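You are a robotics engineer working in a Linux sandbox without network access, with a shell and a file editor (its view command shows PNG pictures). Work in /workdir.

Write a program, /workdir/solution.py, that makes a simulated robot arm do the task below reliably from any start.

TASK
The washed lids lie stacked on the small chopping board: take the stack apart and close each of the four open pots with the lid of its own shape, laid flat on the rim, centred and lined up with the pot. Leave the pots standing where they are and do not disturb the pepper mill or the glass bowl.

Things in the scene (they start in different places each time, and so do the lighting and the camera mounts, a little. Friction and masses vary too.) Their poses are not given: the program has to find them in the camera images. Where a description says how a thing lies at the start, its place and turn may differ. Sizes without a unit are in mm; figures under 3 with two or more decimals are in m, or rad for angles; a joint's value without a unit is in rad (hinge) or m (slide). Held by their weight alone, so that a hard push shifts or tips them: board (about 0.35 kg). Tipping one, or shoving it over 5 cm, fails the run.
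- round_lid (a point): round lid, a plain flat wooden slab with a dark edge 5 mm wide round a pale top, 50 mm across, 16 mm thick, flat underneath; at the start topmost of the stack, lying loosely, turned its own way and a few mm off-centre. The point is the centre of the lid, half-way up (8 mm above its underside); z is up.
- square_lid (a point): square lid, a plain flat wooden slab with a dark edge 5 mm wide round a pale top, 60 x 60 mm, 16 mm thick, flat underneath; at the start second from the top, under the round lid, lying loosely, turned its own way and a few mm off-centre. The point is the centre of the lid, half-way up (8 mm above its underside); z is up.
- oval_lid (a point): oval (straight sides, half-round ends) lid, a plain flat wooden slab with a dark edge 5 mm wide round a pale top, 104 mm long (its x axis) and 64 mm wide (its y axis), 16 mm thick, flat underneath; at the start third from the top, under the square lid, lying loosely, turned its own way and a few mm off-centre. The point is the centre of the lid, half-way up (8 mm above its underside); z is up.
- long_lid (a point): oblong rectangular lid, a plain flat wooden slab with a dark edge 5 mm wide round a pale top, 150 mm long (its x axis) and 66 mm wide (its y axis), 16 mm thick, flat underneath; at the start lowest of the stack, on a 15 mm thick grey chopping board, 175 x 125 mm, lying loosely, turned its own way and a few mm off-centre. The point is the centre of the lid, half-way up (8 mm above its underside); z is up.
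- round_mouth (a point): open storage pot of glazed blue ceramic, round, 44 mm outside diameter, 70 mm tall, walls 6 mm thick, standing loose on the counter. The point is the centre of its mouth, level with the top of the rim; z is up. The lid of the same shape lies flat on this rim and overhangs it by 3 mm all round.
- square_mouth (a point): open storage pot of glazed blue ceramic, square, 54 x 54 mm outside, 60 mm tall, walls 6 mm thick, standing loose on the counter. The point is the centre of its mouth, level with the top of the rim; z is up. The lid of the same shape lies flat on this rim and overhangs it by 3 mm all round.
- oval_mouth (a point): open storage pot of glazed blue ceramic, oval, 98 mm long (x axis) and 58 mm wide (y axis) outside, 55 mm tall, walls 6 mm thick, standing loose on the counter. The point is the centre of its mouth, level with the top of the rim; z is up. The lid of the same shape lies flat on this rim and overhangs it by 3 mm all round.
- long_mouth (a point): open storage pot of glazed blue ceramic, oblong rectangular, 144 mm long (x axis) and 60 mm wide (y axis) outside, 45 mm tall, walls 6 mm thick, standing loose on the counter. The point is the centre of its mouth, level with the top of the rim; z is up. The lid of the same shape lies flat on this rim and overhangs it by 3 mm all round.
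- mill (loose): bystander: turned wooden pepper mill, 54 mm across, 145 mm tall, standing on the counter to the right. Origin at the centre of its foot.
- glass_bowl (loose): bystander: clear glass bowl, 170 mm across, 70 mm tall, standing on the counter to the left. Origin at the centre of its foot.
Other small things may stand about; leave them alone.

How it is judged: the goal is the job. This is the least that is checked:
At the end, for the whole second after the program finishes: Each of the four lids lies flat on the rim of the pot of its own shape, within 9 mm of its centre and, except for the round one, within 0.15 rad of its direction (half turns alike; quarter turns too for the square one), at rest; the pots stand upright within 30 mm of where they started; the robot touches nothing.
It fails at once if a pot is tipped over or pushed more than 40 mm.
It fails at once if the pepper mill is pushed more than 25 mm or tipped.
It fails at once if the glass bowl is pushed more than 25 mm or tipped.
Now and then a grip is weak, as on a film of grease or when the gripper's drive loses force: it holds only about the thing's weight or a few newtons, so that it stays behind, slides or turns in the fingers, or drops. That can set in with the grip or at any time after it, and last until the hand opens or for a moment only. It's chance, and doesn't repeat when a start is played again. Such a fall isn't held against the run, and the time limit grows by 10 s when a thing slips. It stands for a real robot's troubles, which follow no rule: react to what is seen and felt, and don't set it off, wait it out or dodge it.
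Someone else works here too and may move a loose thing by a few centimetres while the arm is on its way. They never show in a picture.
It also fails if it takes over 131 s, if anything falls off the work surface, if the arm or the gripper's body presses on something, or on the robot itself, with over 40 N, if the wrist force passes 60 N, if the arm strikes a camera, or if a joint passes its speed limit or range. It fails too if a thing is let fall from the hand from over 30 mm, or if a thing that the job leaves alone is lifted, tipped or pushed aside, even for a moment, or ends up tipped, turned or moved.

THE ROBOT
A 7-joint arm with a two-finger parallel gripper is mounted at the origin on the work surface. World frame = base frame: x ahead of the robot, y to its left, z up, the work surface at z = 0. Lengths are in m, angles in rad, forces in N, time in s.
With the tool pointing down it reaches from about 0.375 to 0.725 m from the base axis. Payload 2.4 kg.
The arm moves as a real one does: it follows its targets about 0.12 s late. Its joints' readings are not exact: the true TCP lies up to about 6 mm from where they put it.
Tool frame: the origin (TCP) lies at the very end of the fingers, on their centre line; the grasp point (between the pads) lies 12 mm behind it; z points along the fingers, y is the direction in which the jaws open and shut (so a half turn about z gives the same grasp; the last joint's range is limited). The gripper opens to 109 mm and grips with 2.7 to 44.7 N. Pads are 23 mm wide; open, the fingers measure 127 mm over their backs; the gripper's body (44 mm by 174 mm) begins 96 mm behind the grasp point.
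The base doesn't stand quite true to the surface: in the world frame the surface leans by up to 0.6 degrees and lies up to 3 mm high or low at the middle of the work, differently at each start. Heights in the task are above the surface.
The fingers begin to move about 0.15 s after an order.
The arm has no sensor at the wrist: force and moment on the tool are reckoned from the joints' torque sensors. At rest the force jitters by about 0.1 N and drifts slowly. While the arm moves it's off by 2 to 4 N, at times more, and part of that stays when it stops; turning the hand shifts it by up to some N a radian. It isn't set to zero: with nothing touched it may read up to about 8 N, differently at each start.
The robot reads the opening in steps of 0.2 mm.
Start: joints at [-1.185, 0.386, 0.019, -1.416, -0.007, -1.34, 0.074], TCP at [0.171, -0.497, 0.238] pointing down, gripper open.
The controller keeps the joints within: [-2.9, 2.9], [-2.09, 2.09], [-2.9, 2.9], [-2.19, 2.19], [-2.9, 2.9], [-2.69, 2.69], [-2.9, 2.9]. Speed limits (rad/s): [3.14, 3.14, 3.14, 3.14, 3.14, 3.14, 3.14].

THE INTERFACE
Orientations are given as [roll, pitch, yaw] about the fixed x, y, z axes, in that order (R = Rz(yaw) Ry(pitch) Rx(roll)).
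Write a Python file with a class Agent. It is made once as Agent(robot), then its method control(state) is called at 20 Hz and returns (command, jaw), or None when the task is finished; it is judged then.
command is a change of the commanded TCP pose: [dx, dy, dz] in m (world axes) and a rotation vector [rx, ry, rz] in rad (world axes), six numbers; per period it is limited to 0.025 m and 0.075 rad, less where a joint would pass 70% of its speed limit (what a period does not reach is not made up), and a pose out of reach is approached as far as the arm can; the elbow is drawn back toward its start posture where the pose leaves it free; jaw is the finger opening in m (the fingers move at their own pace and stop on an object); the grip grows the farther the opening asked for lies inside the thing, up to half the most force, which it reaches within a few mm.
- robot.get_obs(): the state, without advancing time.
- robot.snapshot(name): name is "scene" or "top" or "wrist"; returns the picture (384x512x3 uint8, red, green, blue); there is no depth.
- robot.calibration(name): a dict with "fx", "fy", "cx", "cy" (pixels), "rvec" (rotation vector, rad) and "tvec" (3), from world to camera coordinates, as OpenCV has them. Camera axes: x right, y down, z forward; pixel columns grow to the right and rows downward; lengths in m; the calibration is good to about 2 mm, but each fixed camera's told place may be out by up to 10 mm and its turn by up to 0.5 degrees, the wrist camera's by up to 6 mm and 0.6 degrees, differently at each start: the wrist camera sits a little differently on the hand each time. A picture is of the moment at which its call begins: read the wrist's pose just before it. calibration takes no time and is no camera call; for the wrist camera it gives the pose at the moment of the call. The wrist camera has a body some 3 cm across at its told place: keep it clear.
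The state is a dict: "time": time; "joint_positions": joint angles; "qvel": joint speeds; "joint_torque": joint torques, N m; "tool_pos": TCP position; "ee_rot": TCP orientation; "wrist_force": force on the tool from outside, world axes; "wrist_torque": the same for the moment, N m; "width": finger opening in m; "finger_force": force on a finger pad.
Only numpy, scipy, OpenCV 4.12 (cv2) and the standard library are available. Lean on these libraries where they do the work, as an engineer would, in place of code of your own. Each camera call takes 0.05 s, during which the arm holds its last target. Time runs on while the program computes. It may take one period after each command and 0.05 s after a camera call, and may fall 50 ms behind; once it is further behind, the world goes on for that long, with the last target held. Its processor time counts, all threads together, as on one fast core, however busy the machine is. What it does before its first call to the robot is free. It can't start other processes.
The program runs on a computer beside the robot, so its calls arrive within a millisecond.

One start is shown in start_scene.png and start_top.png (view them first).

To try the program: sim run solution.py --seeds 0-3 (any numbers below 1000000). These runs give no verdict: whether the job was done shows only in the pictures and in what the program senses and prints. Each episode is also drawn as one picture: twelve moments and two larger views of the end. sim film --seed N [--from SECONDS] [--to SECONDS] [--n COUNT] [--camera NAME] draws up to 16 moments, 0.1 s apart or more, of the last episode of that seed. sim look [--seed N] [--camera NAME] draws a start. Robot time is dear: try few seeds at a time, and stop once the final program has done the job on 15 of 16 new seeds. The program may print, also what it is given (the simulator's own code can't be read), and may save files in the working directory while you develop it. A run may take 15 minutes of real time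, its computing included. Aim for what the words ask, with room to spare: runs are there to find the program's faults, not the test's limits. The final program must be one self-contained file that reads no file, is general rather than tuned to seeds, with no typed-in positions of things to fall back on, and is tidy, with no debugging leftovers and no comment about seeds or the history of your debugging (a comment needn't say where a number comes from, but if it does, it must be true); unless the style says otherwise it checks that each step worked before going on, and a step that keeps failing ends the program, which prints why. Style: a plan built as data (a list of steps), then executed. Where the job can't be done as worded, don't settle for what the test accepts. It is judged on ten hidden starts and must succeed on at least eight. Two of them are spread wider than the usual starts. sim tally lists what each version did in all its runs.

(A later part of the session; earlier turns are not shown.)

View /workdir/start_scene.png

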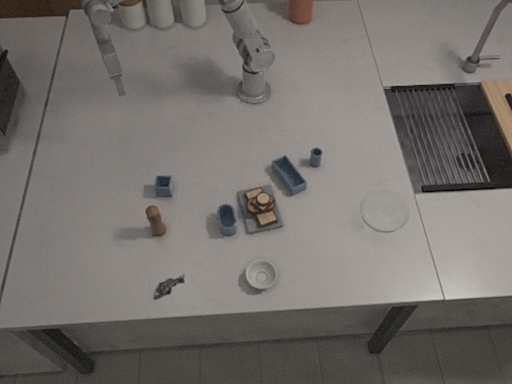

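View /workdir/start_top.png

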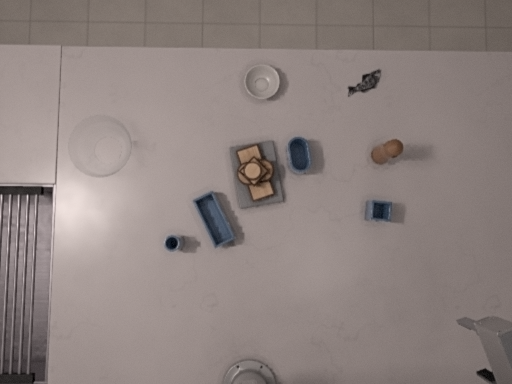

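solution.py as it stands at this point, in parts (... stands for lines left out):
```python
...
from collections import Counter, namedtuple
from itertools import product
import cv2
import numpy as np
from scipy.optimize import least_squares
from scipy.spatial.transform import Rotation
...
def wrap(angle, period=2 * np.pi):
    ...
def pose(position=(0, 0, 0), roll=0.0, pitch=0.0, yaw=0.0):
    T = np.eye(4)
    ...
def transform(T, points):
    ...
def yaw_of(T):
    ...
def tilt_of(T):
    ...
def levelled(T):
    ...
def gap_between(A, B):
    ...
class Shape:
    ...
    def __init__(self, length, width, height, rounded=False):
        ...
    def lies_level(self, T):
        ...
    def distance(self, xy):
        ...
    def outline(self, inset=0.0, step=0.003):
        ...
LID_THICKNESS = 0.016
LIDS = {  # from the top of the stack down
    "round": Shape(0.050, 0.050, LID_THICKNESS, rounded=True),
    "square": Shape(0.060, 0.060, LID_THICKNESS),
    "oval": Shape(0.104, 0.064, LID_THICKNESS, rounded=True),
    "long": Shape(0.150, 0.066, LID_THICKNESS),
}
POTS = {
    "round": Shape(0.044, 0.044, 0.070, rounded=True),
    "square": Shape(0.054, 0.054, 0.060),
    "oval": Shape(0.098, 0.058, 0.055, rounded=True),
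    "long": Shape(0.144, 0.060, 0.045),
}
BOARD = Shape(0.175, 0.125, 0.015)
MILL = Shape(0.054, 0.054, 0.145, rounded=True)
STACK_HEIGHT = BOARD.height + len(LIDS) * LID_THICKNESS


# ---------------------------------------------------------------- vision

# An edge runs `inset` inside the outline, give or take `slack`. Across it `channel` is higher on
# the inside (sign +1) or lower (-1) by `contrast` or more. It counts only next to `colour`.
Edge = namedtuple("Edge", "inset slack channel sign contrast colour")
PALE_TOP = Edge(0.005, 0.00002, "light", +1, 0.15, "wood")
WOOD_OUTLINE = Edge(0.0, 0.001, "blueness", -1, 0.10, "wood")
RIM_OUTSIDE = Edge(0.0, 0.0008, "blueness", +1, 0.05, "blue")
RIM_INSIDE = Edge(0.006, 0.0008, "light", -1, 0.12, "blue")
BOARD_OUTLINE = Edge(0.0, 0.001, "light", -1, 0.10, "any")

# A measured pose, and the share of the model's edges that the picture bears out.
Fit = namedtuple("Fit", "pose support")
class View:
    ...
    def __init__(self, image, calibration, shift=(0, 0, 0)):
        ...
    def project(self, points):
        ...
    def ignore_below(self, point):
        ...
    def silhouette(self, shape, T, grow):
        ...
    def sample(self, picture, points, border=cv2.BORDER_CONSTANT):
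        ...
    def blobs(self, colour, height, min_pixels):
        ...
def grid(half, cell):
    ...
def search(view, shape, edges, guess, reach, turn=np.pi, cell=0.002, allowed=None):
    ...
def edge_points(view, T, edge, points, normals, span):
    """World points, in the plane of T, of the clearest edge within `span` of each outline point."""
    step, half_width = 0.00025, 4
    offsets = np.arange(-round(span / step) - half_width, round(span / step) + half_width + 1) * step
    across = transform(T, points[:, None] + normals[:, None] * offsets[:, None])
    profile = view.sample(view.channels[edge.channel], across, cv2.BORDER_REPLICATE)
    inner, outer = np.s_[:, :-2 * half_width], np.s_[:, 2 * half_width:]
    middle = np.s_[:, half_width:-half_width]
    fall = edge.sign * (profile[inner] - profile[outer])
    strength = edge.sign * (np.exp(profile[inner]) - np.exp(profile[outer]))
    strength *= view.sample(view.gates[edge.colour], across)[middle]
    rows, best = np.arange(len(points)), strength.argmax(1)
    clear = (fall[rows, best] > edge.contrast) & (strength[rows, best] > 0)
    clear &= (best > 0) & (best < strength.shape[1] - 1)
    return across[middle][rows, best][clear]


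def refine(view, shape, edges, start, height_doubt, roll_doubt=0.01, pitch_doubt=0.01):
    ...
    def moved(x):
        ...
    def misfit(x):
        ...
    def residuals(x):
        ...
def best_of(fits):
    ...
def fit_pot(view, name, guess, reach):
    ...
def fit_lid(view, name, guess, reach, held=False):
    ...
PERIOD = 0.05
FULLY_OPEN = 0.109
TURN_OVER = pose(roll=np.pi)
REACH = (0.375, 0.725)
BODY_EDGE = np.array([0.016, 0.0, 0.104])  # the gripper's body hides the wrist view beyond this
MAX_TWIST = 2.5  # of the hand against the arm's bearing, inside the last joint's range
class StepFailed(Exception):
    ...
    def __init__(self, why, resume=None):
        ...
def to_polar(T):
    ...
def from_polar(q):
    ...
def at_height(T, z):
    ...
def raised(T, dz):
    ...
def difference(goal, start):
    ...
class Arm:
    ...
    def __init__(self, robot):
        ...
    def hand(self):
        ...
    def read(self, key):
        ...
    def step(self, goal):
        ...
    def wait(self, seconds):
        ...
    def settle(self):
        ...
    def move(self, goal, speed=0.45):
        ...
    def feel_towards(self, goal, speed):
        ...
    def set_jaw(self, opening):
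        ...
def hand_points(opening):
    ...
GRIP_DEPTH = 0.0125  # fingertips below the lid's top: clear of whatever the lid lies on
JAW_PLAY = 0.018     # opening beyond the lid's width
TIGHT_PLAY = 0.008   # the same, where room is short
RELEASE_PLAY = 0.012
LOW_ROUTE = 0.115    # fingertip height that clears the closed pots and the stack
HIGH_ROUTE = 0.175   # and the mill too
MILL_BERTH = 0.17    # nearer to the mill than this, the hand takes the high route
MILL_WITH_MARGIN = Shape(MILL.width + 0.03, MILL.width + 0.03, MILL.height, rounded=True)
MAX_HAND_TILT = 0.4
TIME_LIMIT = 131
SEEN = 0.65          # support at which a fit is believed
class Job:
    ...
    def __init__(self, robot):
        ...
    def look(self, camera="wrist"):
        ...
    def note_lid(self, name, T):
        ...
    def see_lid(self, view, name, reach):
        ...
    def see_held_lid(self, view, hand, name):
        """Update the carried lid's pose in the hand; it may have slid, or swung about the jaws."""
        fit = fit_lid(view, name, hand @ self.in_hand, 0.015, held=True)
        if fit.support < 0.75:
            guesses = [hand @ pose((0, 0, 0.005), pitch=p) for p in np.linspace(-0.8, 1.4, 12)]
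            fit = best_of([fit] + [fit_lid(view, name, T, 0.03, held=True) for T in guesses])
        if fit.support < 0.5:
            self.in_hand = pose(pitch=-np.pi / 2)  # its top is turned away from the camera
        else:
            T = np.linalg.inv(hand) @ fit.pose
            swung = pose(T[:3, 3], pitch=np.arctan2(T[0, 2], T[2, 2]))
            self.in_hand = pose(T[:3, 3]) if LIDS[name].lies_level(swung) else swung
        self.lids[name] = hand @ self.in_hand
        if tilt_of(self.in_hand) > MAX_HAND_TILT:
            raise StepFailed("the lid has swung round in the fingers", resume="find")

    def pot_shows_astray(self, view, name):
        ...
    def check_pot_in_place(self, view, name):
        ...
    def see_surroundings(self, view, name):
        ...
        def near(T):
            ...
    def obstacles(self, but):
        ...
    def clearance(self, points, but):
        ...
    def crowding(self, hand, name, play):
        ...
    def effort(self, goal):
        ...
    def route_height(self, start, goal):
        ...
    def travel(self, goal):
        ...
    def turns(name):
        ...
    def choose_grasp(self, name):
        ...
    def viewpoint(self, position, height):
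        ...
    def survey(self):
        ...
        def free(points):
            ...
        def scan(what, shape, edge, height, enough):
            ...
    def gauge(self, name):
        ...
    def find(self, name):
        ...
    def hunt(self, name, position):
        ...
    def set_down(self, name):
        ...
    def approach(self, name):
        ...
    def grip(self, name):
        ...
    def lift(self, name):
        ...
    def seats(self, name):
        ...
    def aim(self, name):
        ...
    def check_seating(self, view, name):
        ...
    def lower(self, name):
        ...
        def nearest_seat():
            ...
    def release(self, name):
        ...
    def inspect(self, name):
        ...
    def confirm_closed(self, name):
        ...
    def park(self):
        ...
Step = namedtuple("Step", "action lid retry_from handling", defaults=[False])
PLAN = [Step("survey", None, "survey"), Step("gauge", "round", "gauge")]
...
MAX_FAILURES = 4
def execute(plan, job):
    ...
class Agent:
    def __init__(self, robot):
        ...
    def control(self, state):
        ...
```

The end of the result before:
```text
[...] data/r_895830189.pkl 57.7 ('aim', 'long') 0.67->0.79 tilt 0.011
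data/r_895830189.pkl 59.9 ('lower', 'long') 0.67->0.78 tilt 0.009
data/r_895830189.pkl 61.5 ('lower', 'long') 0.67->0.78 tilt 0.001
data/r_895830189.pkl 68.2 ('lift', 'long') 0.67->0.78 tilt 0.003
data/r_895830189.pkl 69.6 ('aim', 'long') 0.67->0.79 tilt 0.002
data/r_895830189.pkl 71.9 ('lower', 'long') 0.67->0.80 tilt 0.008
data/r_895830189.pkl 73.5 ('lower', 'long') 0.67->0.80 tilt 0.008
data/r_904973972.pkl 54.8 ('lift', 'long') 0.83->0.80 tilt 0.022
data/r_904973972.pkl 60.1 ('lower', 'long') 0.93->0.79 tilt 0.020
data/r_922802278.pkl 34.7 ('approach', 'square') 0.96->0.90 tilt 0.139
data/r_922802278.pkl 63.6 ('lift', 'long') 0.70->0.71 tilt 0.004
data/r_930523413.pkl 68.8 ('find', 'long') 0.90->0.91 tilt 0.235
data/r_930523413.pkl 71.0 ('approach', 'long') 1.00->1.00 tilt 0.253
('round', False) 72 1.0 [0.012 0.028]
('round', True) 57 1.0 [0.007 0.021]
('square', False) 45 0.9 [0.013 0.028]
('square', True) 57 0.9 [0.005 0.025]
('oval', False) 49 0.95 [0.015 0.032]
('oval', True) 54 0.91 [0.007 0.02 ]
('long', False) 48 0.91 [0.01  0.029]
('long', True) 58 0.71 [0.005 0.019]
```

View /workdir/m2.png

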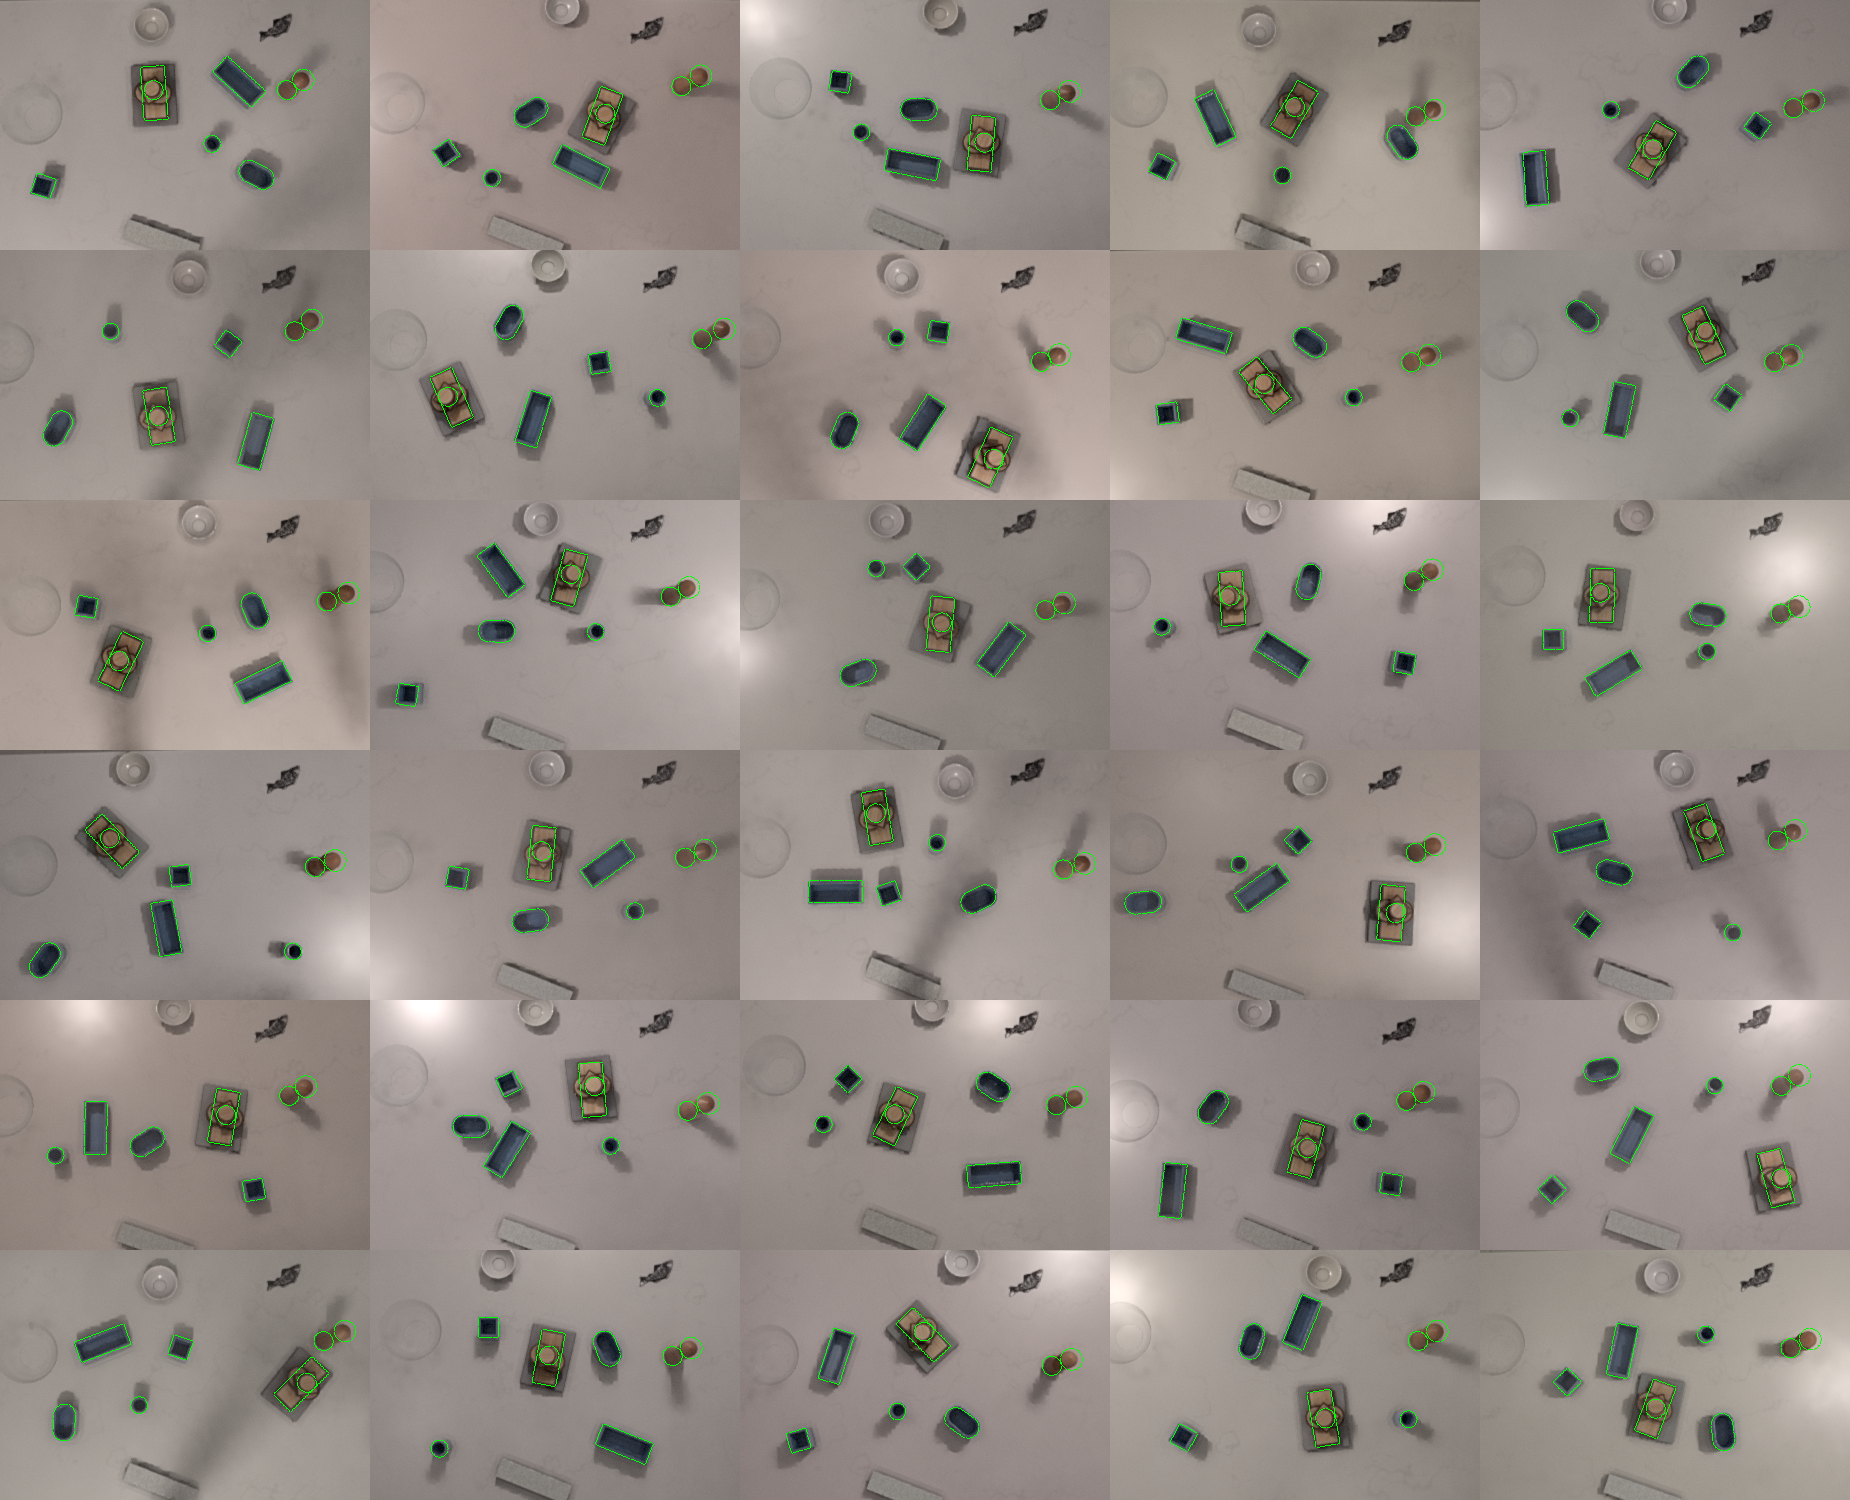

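```bash
cd /workdir; cat > dev/t4.py <<'E'
import sys,pickle,glob; sys.path.insert(0,'.')
from solution import *
out=[]
for tag,t in (('922802278',63.6),('76333262',67.9),('922802278',34.7)):
    L,TR=pickle.load(open('data/r_%s.pkl'%tag,'rb')); e=min(L,key=lambda e:abs(e['st']['time']-t))
    v=View(e['im'],e['c'])
    g=lambda a:cv2.cvtColor(np.clip(a,0,255).astype(np.uint8),cv2.COLOR_GRAY2BGR)
    out.append(np.hstack([e['im'][...,::-1],g(128+v.channels['blueness']*300),g(v.gates['wood']*255)]))
    print(v.channels['blueness'][[200,260,300,320],235:300:8].round(2))
cv2.imwrite('m.png',np.vstack(out))
E
python3 dev/t4.py
```

View /workdir/m.png

```text
[[ 0.01 -0.26 -0.3  -0.26 -0.28 -0.31 -0.3  -0.27 -0.28]
 [-0.15 -0.24 -0.29 -0.25 -0.27 -0.34 -0.27 -0.23 -0.24]
 [ 0.   -0.21 -0.28 -0.26 -0.26 -0.34 -0.26 -0.25 -0.23]
 [ 0.   -0.21 -0.26 -0.27 -0.25 -0.32 -0.22 -0.24 -0.23]]
[[-0.01 -0.28 -0.28 -0.29 -0.3  -0.29 -0.26 -0.27 -0.28]
 [-0.03 -0.22 -0.27 -0.25 -0.29 -0.23 -0.23 -0.28 -0.27]
 [ 0.01 -0.17 -0.25 -0.25 -0.25 -0.21 -0.24 -0.26 -0.22]
 [ 0.   -0.16 -0.24 -0.24 -0.24 -0.22 -0.21 -0.24 -0.19]]
[[-0.   -0.   -0.33 -0.31 -0.33 -0.31 -0.34 -0.27 -0.29]
 [-0.   -0.   -0.03 -0.04 -0.04 -0.05 -0.05 -0.05 -0.05]
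 [-0.   -0.   -0.   -0.   -0.   -0.   -0.   -0.   -0.  ]
 [ 0.02  0.01 -0.   -0.   -0.   -0.   -0.   -0.   -0.  ]]
```

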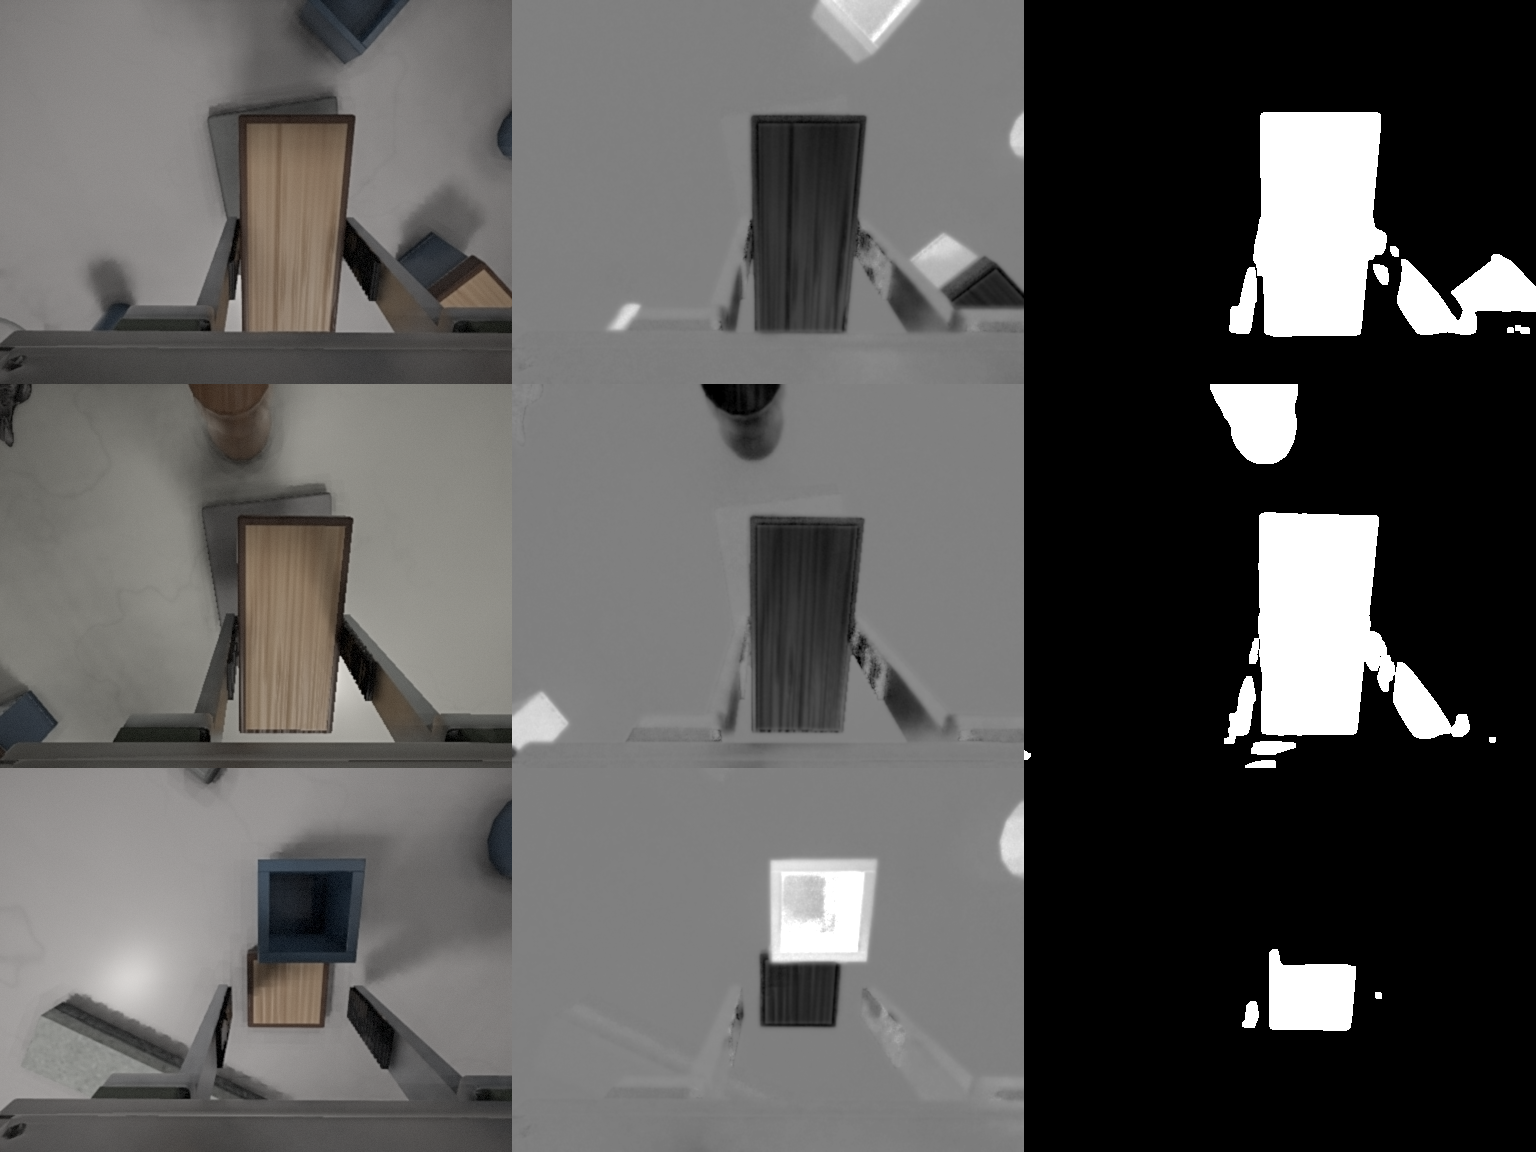

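```bash
cd /workdir; cat > dev/t5.py <<'E'
import sys,pickle,glob; sys.path.insert(0,'.')
from solution import *
np.set_printoptions(precision=2,suppress=True,linewidth=220)
L,TR=pickle.load(open('data/r_922802278.pkl','rb')); e=min(L,key=lambda e:abs(e['st']['time']-63.6))
H=pose(e['st']['tool_pos'],*e['st']['ee_rot'])@TURN_OVER
v=View(e['im'],e['c'],H[:3,:3]@e['shift']); v.ignore_below(transform(H,BODY_EDGE))
r=fit_lid(v,'long',e['fits'][0][4],.015,True); p,n=LIDS['long'].outline(.005)
ac=transform(r.pose,p[:,None]+n[:,None]*(np.arange(-5,6)*.001)[:,None])
P=v.sample(v.channels['light'],ac); G=v.sample(v.gates['wood'],ac)
for i in range(0,len(p),4): print((p[i]*1e3).round(),np.exp(P[i]).round(),G[i,5],len(edge_points(v,r.pose,PALE_TOP,p[i:i+1],n[i:i+1],.002)))
E
python3 dev/t5.py
```

```text
[ 70. -25.] [99. 98. 96. 94. 94. 74. 50. 49. 48. 44. 83.] 1.0 1
[ 70. -14.] [93. 91. 88. 86. 84. 66. 49. 48. 46. 43. 57.] 1.0 1
[70. -3.] [98. 96. 93. 90. 88. 68. 48. 48. 48. 42. 54.] 1.0 1
[70.  8.] [97. 96. 93. 91. 90. 69. 48. 49. 47. 39. 54.] 1.0 1
[70. 20.] [107. 104. 102. 100.  96.  72.  50.  50.  48.  37.  52.] 1.0 1
[64. 28.] [103. 103. 102.  97.  95.  78.  53.  53.  55.  55.  77.] 1.0 1
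[52. 28.] [118. 120. 118. 111. 107.  87.  61.  60.  60.  59.  76.] 1.0 1
[41. 28.] [127. 128. 129. 118. 114.  93.  68.  63.  63.  58.  77.] 1.0 1
[29. 28.] [129. 130. 128. 118. 112.  92.  70.  67.  66.  60.  82.] 1.0 1
[18. 28.] [127. 127. 126. 116. 108.  88.  72.  69.  62.  54.  84.] 1.0 1
[ 6. 28.] [119. 122. 120. 110. 102.  85.  71.  66.  58.  40.  31.] 1.0 1
[-6. 28.] [113. 116. 116. 106. 100.  84.  69.  65.  57.  44.  48.] 1.0 1
[-18.  28.] [115. 117. 116. 108. 103.  86.  77.  66.  58.  60.  71.] 1.0 1
[-29.  28.] [116. 122. 118. 109. 104.  89.  81.  67.  58.  95. 178.] 1.0 1
[-41.  28.] [119. 125. 122. 113. 107.  93.  84.  72.  59.  96. 175.] 1.0 0
[-52.  28.] [122. 128. 125. 114. 107.  97.  90.  76.  63.  96. 167.] 1.0 0
[-64.  28.] [123. 128. 126. 118. 109.  98.  91.  75.  62.  88. 158.] 0.0 0
[-70.  20.] [122. 121. 122. 121. 114.  96.  84.  83.  85.  85.  83.] 0.0 0
[-70.   8.] [114. 114. 115. 114. 105.  88.  80.  81.  82.  81.  79.] 0.0 0
[-70.  -3.] [129. 129. 131. 128. 109.  83.  75.  77.  78.  78.  77.] 0.0 0
[-70. -14.] [142. 142. 143. 138. 111.  79.  70.  71.  72.  73.  72.] 0.0 0
[-70. -25.] [138. 139. 138. 132. 107.  78.  69.  70.  71.  71.  71.] 0.0 0
[-58. -28.] [119. 121. 135. 144. 135. 103.  71.  68.  76. 105. 151.] 1.0 1
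[-47. -28.] [118. 124. 138. 144. 138. 114.  94.  80.  76. 108. 149.] 1.0 1
[-35. -28.] [111. 117. 127. 136. 138. 110.  89.  85.  70.  99. 148.] 1.0 1
[-23. -28.] [107. 107. 111. 124. 129. 104.  83.  78.  69. 103. 147.] 1.0 1
[-12. -28.] [105. 106. 112. 122. 127.  97.  73.  67.  55.  49.  28.] 1.0 1
[ -0. -28.] [104.  99.  99. 105. 114.  93.  69.  62.  52.  34.  18.] 1.0 1
[ 12. -28.] [115. 109. 111. 117. 125.  96.  71.  66.  58.  41.  27.] 1.0 1
[ 23. -28.] [119. 115. 117. 123. 125.  96.  67.  63.  62.  99. 144.] 1.0 1
[ 35. -28.] [121. 118. 123. 127. 125.  92.  64.  63.  62.  98. 145.] 1.0 1
[ 47. -28.] [119. 119. 121. 124. 122.  87.  64.  64.  63.  98. 145.] 1.0 1
[ 58. -28.] [106. 106. 107. 110. 107.  77.  55.  54.  56.  99. 144.] 1.0 1
```

```bash
cd /workdir; python3 - <<'E'
s=open('solution.py').read()
def rep(a,b,n=1):
    global s
    assert s.count(a)==n,(a,s.count(a)); s=s.replace(a,b)
rep('"light", +1, 0.15, "wood")','"light", +1, 0.12, "wood")')
rep('''    strength *= view.sample(view.gates[edge.colour], across)[middle]
''','''    gate = view.sample(view.gates[edge.colour], across)[middle]
''')
rep("(strength[rows, best] > 0)","(gate[rows, best] > 0.5)")
rep("if fit.support < 0.75:","if fit.support < 0.7:")
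open('solution.py','w').write(s)
E
OMP_NUM_THREADS=1 python3 dev/t3.py | tail -14
cat > dev/part_inj2.py <<'E'
# fault injection: grip the long and oval lids off-centre and loosen the jaw for a moment so that they swing
import random
_rnd=random.Random(); _off={'long':_rnd.choice([-.045,.045]),'oval':_rnd.choice([-.02,.02])}; _t0={}; _done=set()
_cg=Job.grip
def grip(self,name):
    if name in _off and name not in _done:
        self.grasp=self.grasp@pose((_off[name],0,0)); print('INJECT offcentre',name,_off[name])
    yield from _cg(self,name)
Job.grip=grip
_w={}
def HOOK(state,r):
    a=_J[0]; t=state['time']
    if len(a)<2 or a[1] not in _off: return r
    n=a[1]
    if a[0]=='aim' and n not in _t0: _t0[n]=t; _done.add(n); _w[n]=state['width']
    if n in _t0 and t-_t0[n]<0.8: return r[0],_w[n]-0.0001
    return r
_sq=[1]; _lf=Job.lift
def lift(self,name):
    yield from _lf(self,name)
    if name=='square' and _sq: _sq.clear(); raise StepFailed('INJECT set-down')
Job.lift=lift
E
cat solution.py dev/part_dbg.py dev/part_inj2.py > dev/inj.py; sim run dev/inj.py --seeds 13,5
```

```text
data/r_895830189.pkl 73.5 ('lower', 'long') 0.67->0.79 tilt 0.008
data/r_904973972.pkl 54.8 ('lift', 'long') 0.83->0.80 tilt 0.022
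data/r_922802278.pkl 34.7 ('approach', 'square') 0.96->0.74 tilt 0.014
data/r_922802278.pkl 63.6 ('lift', 'long') 0.70->0.72 tilt 0.004
data/r_930523413.pkl 68.8 ('find', 'long') 0.90->0.91 tilt 0.236
data/r_930523413.pkl 71.0 ('approach', 'long') 1.00->1.00 tilt 0.253
('round', False) 72 1.0 [0.012 0.028]
('round', True) 57 1.0 [0.007 0.021]
('square', False) 45 0.74 [0.013 0.027]
('square', True) 57 0.91 [0.005 0.025]
('oval', False) 49 0.95 [0.015 0.03 ]
('oval', True) 54 0.91 [0.007 0.02 ]
('long', False) 48 0.91 [0.01  0.029]
('long', True) 58 0.72 [0.005 0.02 ]
seed 13: ran (79.38 s, 1.83 s of it while the program computed)
  peaks (forces smoothed over 0.04 s; joint_speed as a share of its limit): {'wrist_N': 9.68, 'joint_speed': 0.4}
  printed:
       3.3 lid gauge round [-16.1 -10.8   5.6] 1.00 tilt 0.04
    8.6 gauge [-0.8  2.7 -4. ] floor 1.2
    19.1 round placed [ 0.6  0.4 16.9] yaw 0.000
    24.6 s: lift square failed: INJECT set-down
       31.5 lid find square [-26.1  -9.9   0.5] 1.00 tilt 0.02
       31.5 pot round [-14.   36.5  -0. ] 0.21
       31.5 pot oval [-6.5 -5.7  0.8] 0.52
       38.2 pot square [ -9.7 -13.2  -0.6] 1.00
    42.8 square placed [ 0.3 -1.1 16.3] yaw -0.005
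    INJECT offcentre oval -0.02
    56.4 oval placed [-0.1 -0.2 15.4] yaw -0.002
    INJECT offcentre long 0.045
       64.3 lid lift long [-0.1  0.1 -0.3] 0.61 tilt 0.00
       66.8 lid aim long [-0.3  0.3 -3.7] 0.63 tilt 0.06
       66.8 pot long [-12.6 -11.4  -3.9] 0.78
       69.3 lid lower long [-0.4  0.4  0.1] 0.63 tilt 0.02
       70.8 lid lower long [-0.1  0.2  0.2] 0.63 tilt 0.02
    72.3 long placed [-0.1 -0.4 18.2] yaw 0.000
    All four pots are closed.
    log 820816961 min grip {'round': 22.3, 'square': 22.3, 'oval': 10.6, 'long': 10.2}
seed 5: ran (77.57 s, 1.22 s of it while the program computed)
  peaks (forces smoothed over 0.04 s; joint_speed as a share of its limit): {'wrist_N': 17.07, 'joint_speed': 0.46}
  printed:
    8.2 gauge [-4.5  1.2  1.1] floor 0.2
    18.2 round placed [-0.   0.  18.7] yaw 0.000
    23.9 s: lift square failed: INJECT set-down
       30.7 lid find square [-24.7  13.9  -0.9] 1.00 tilt 0.01
       30.7 pot square [-0.1 -5.8 -1.5] 0.66
    42.6 square placed [-0.  -0.  15.2] yaw -0.005
    INJECT offcentre oval 0.02
       49.9 lid lift oval [-0.1  0.2 -0.5] 0.79 tilt 0.01
       55.5 lid lower oval [ 0.  -0.1  0.2] 0.79 tilt 0.00
    56.9 oval placed [ 0.3 -0.2 15.5] yaw 0.000
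    INJECT offcentre long -0.045
       64.7 pot long [ 1.2  2.8 -2.6] 0.70
    69.2 long placed [-0.2  0.1 20.2] yaw 0.000
    All four pots are closed.
    log 823498663 min grip {'round': 22.3, 'square': 22.3, 'oval': 10.7, 'long': 11.8}
seed 5 drawn, picture: /workdir/pics/film_18_5.png
seed 13 drawn, picture: /workdir/pics/film_18_13.png
2 run
```

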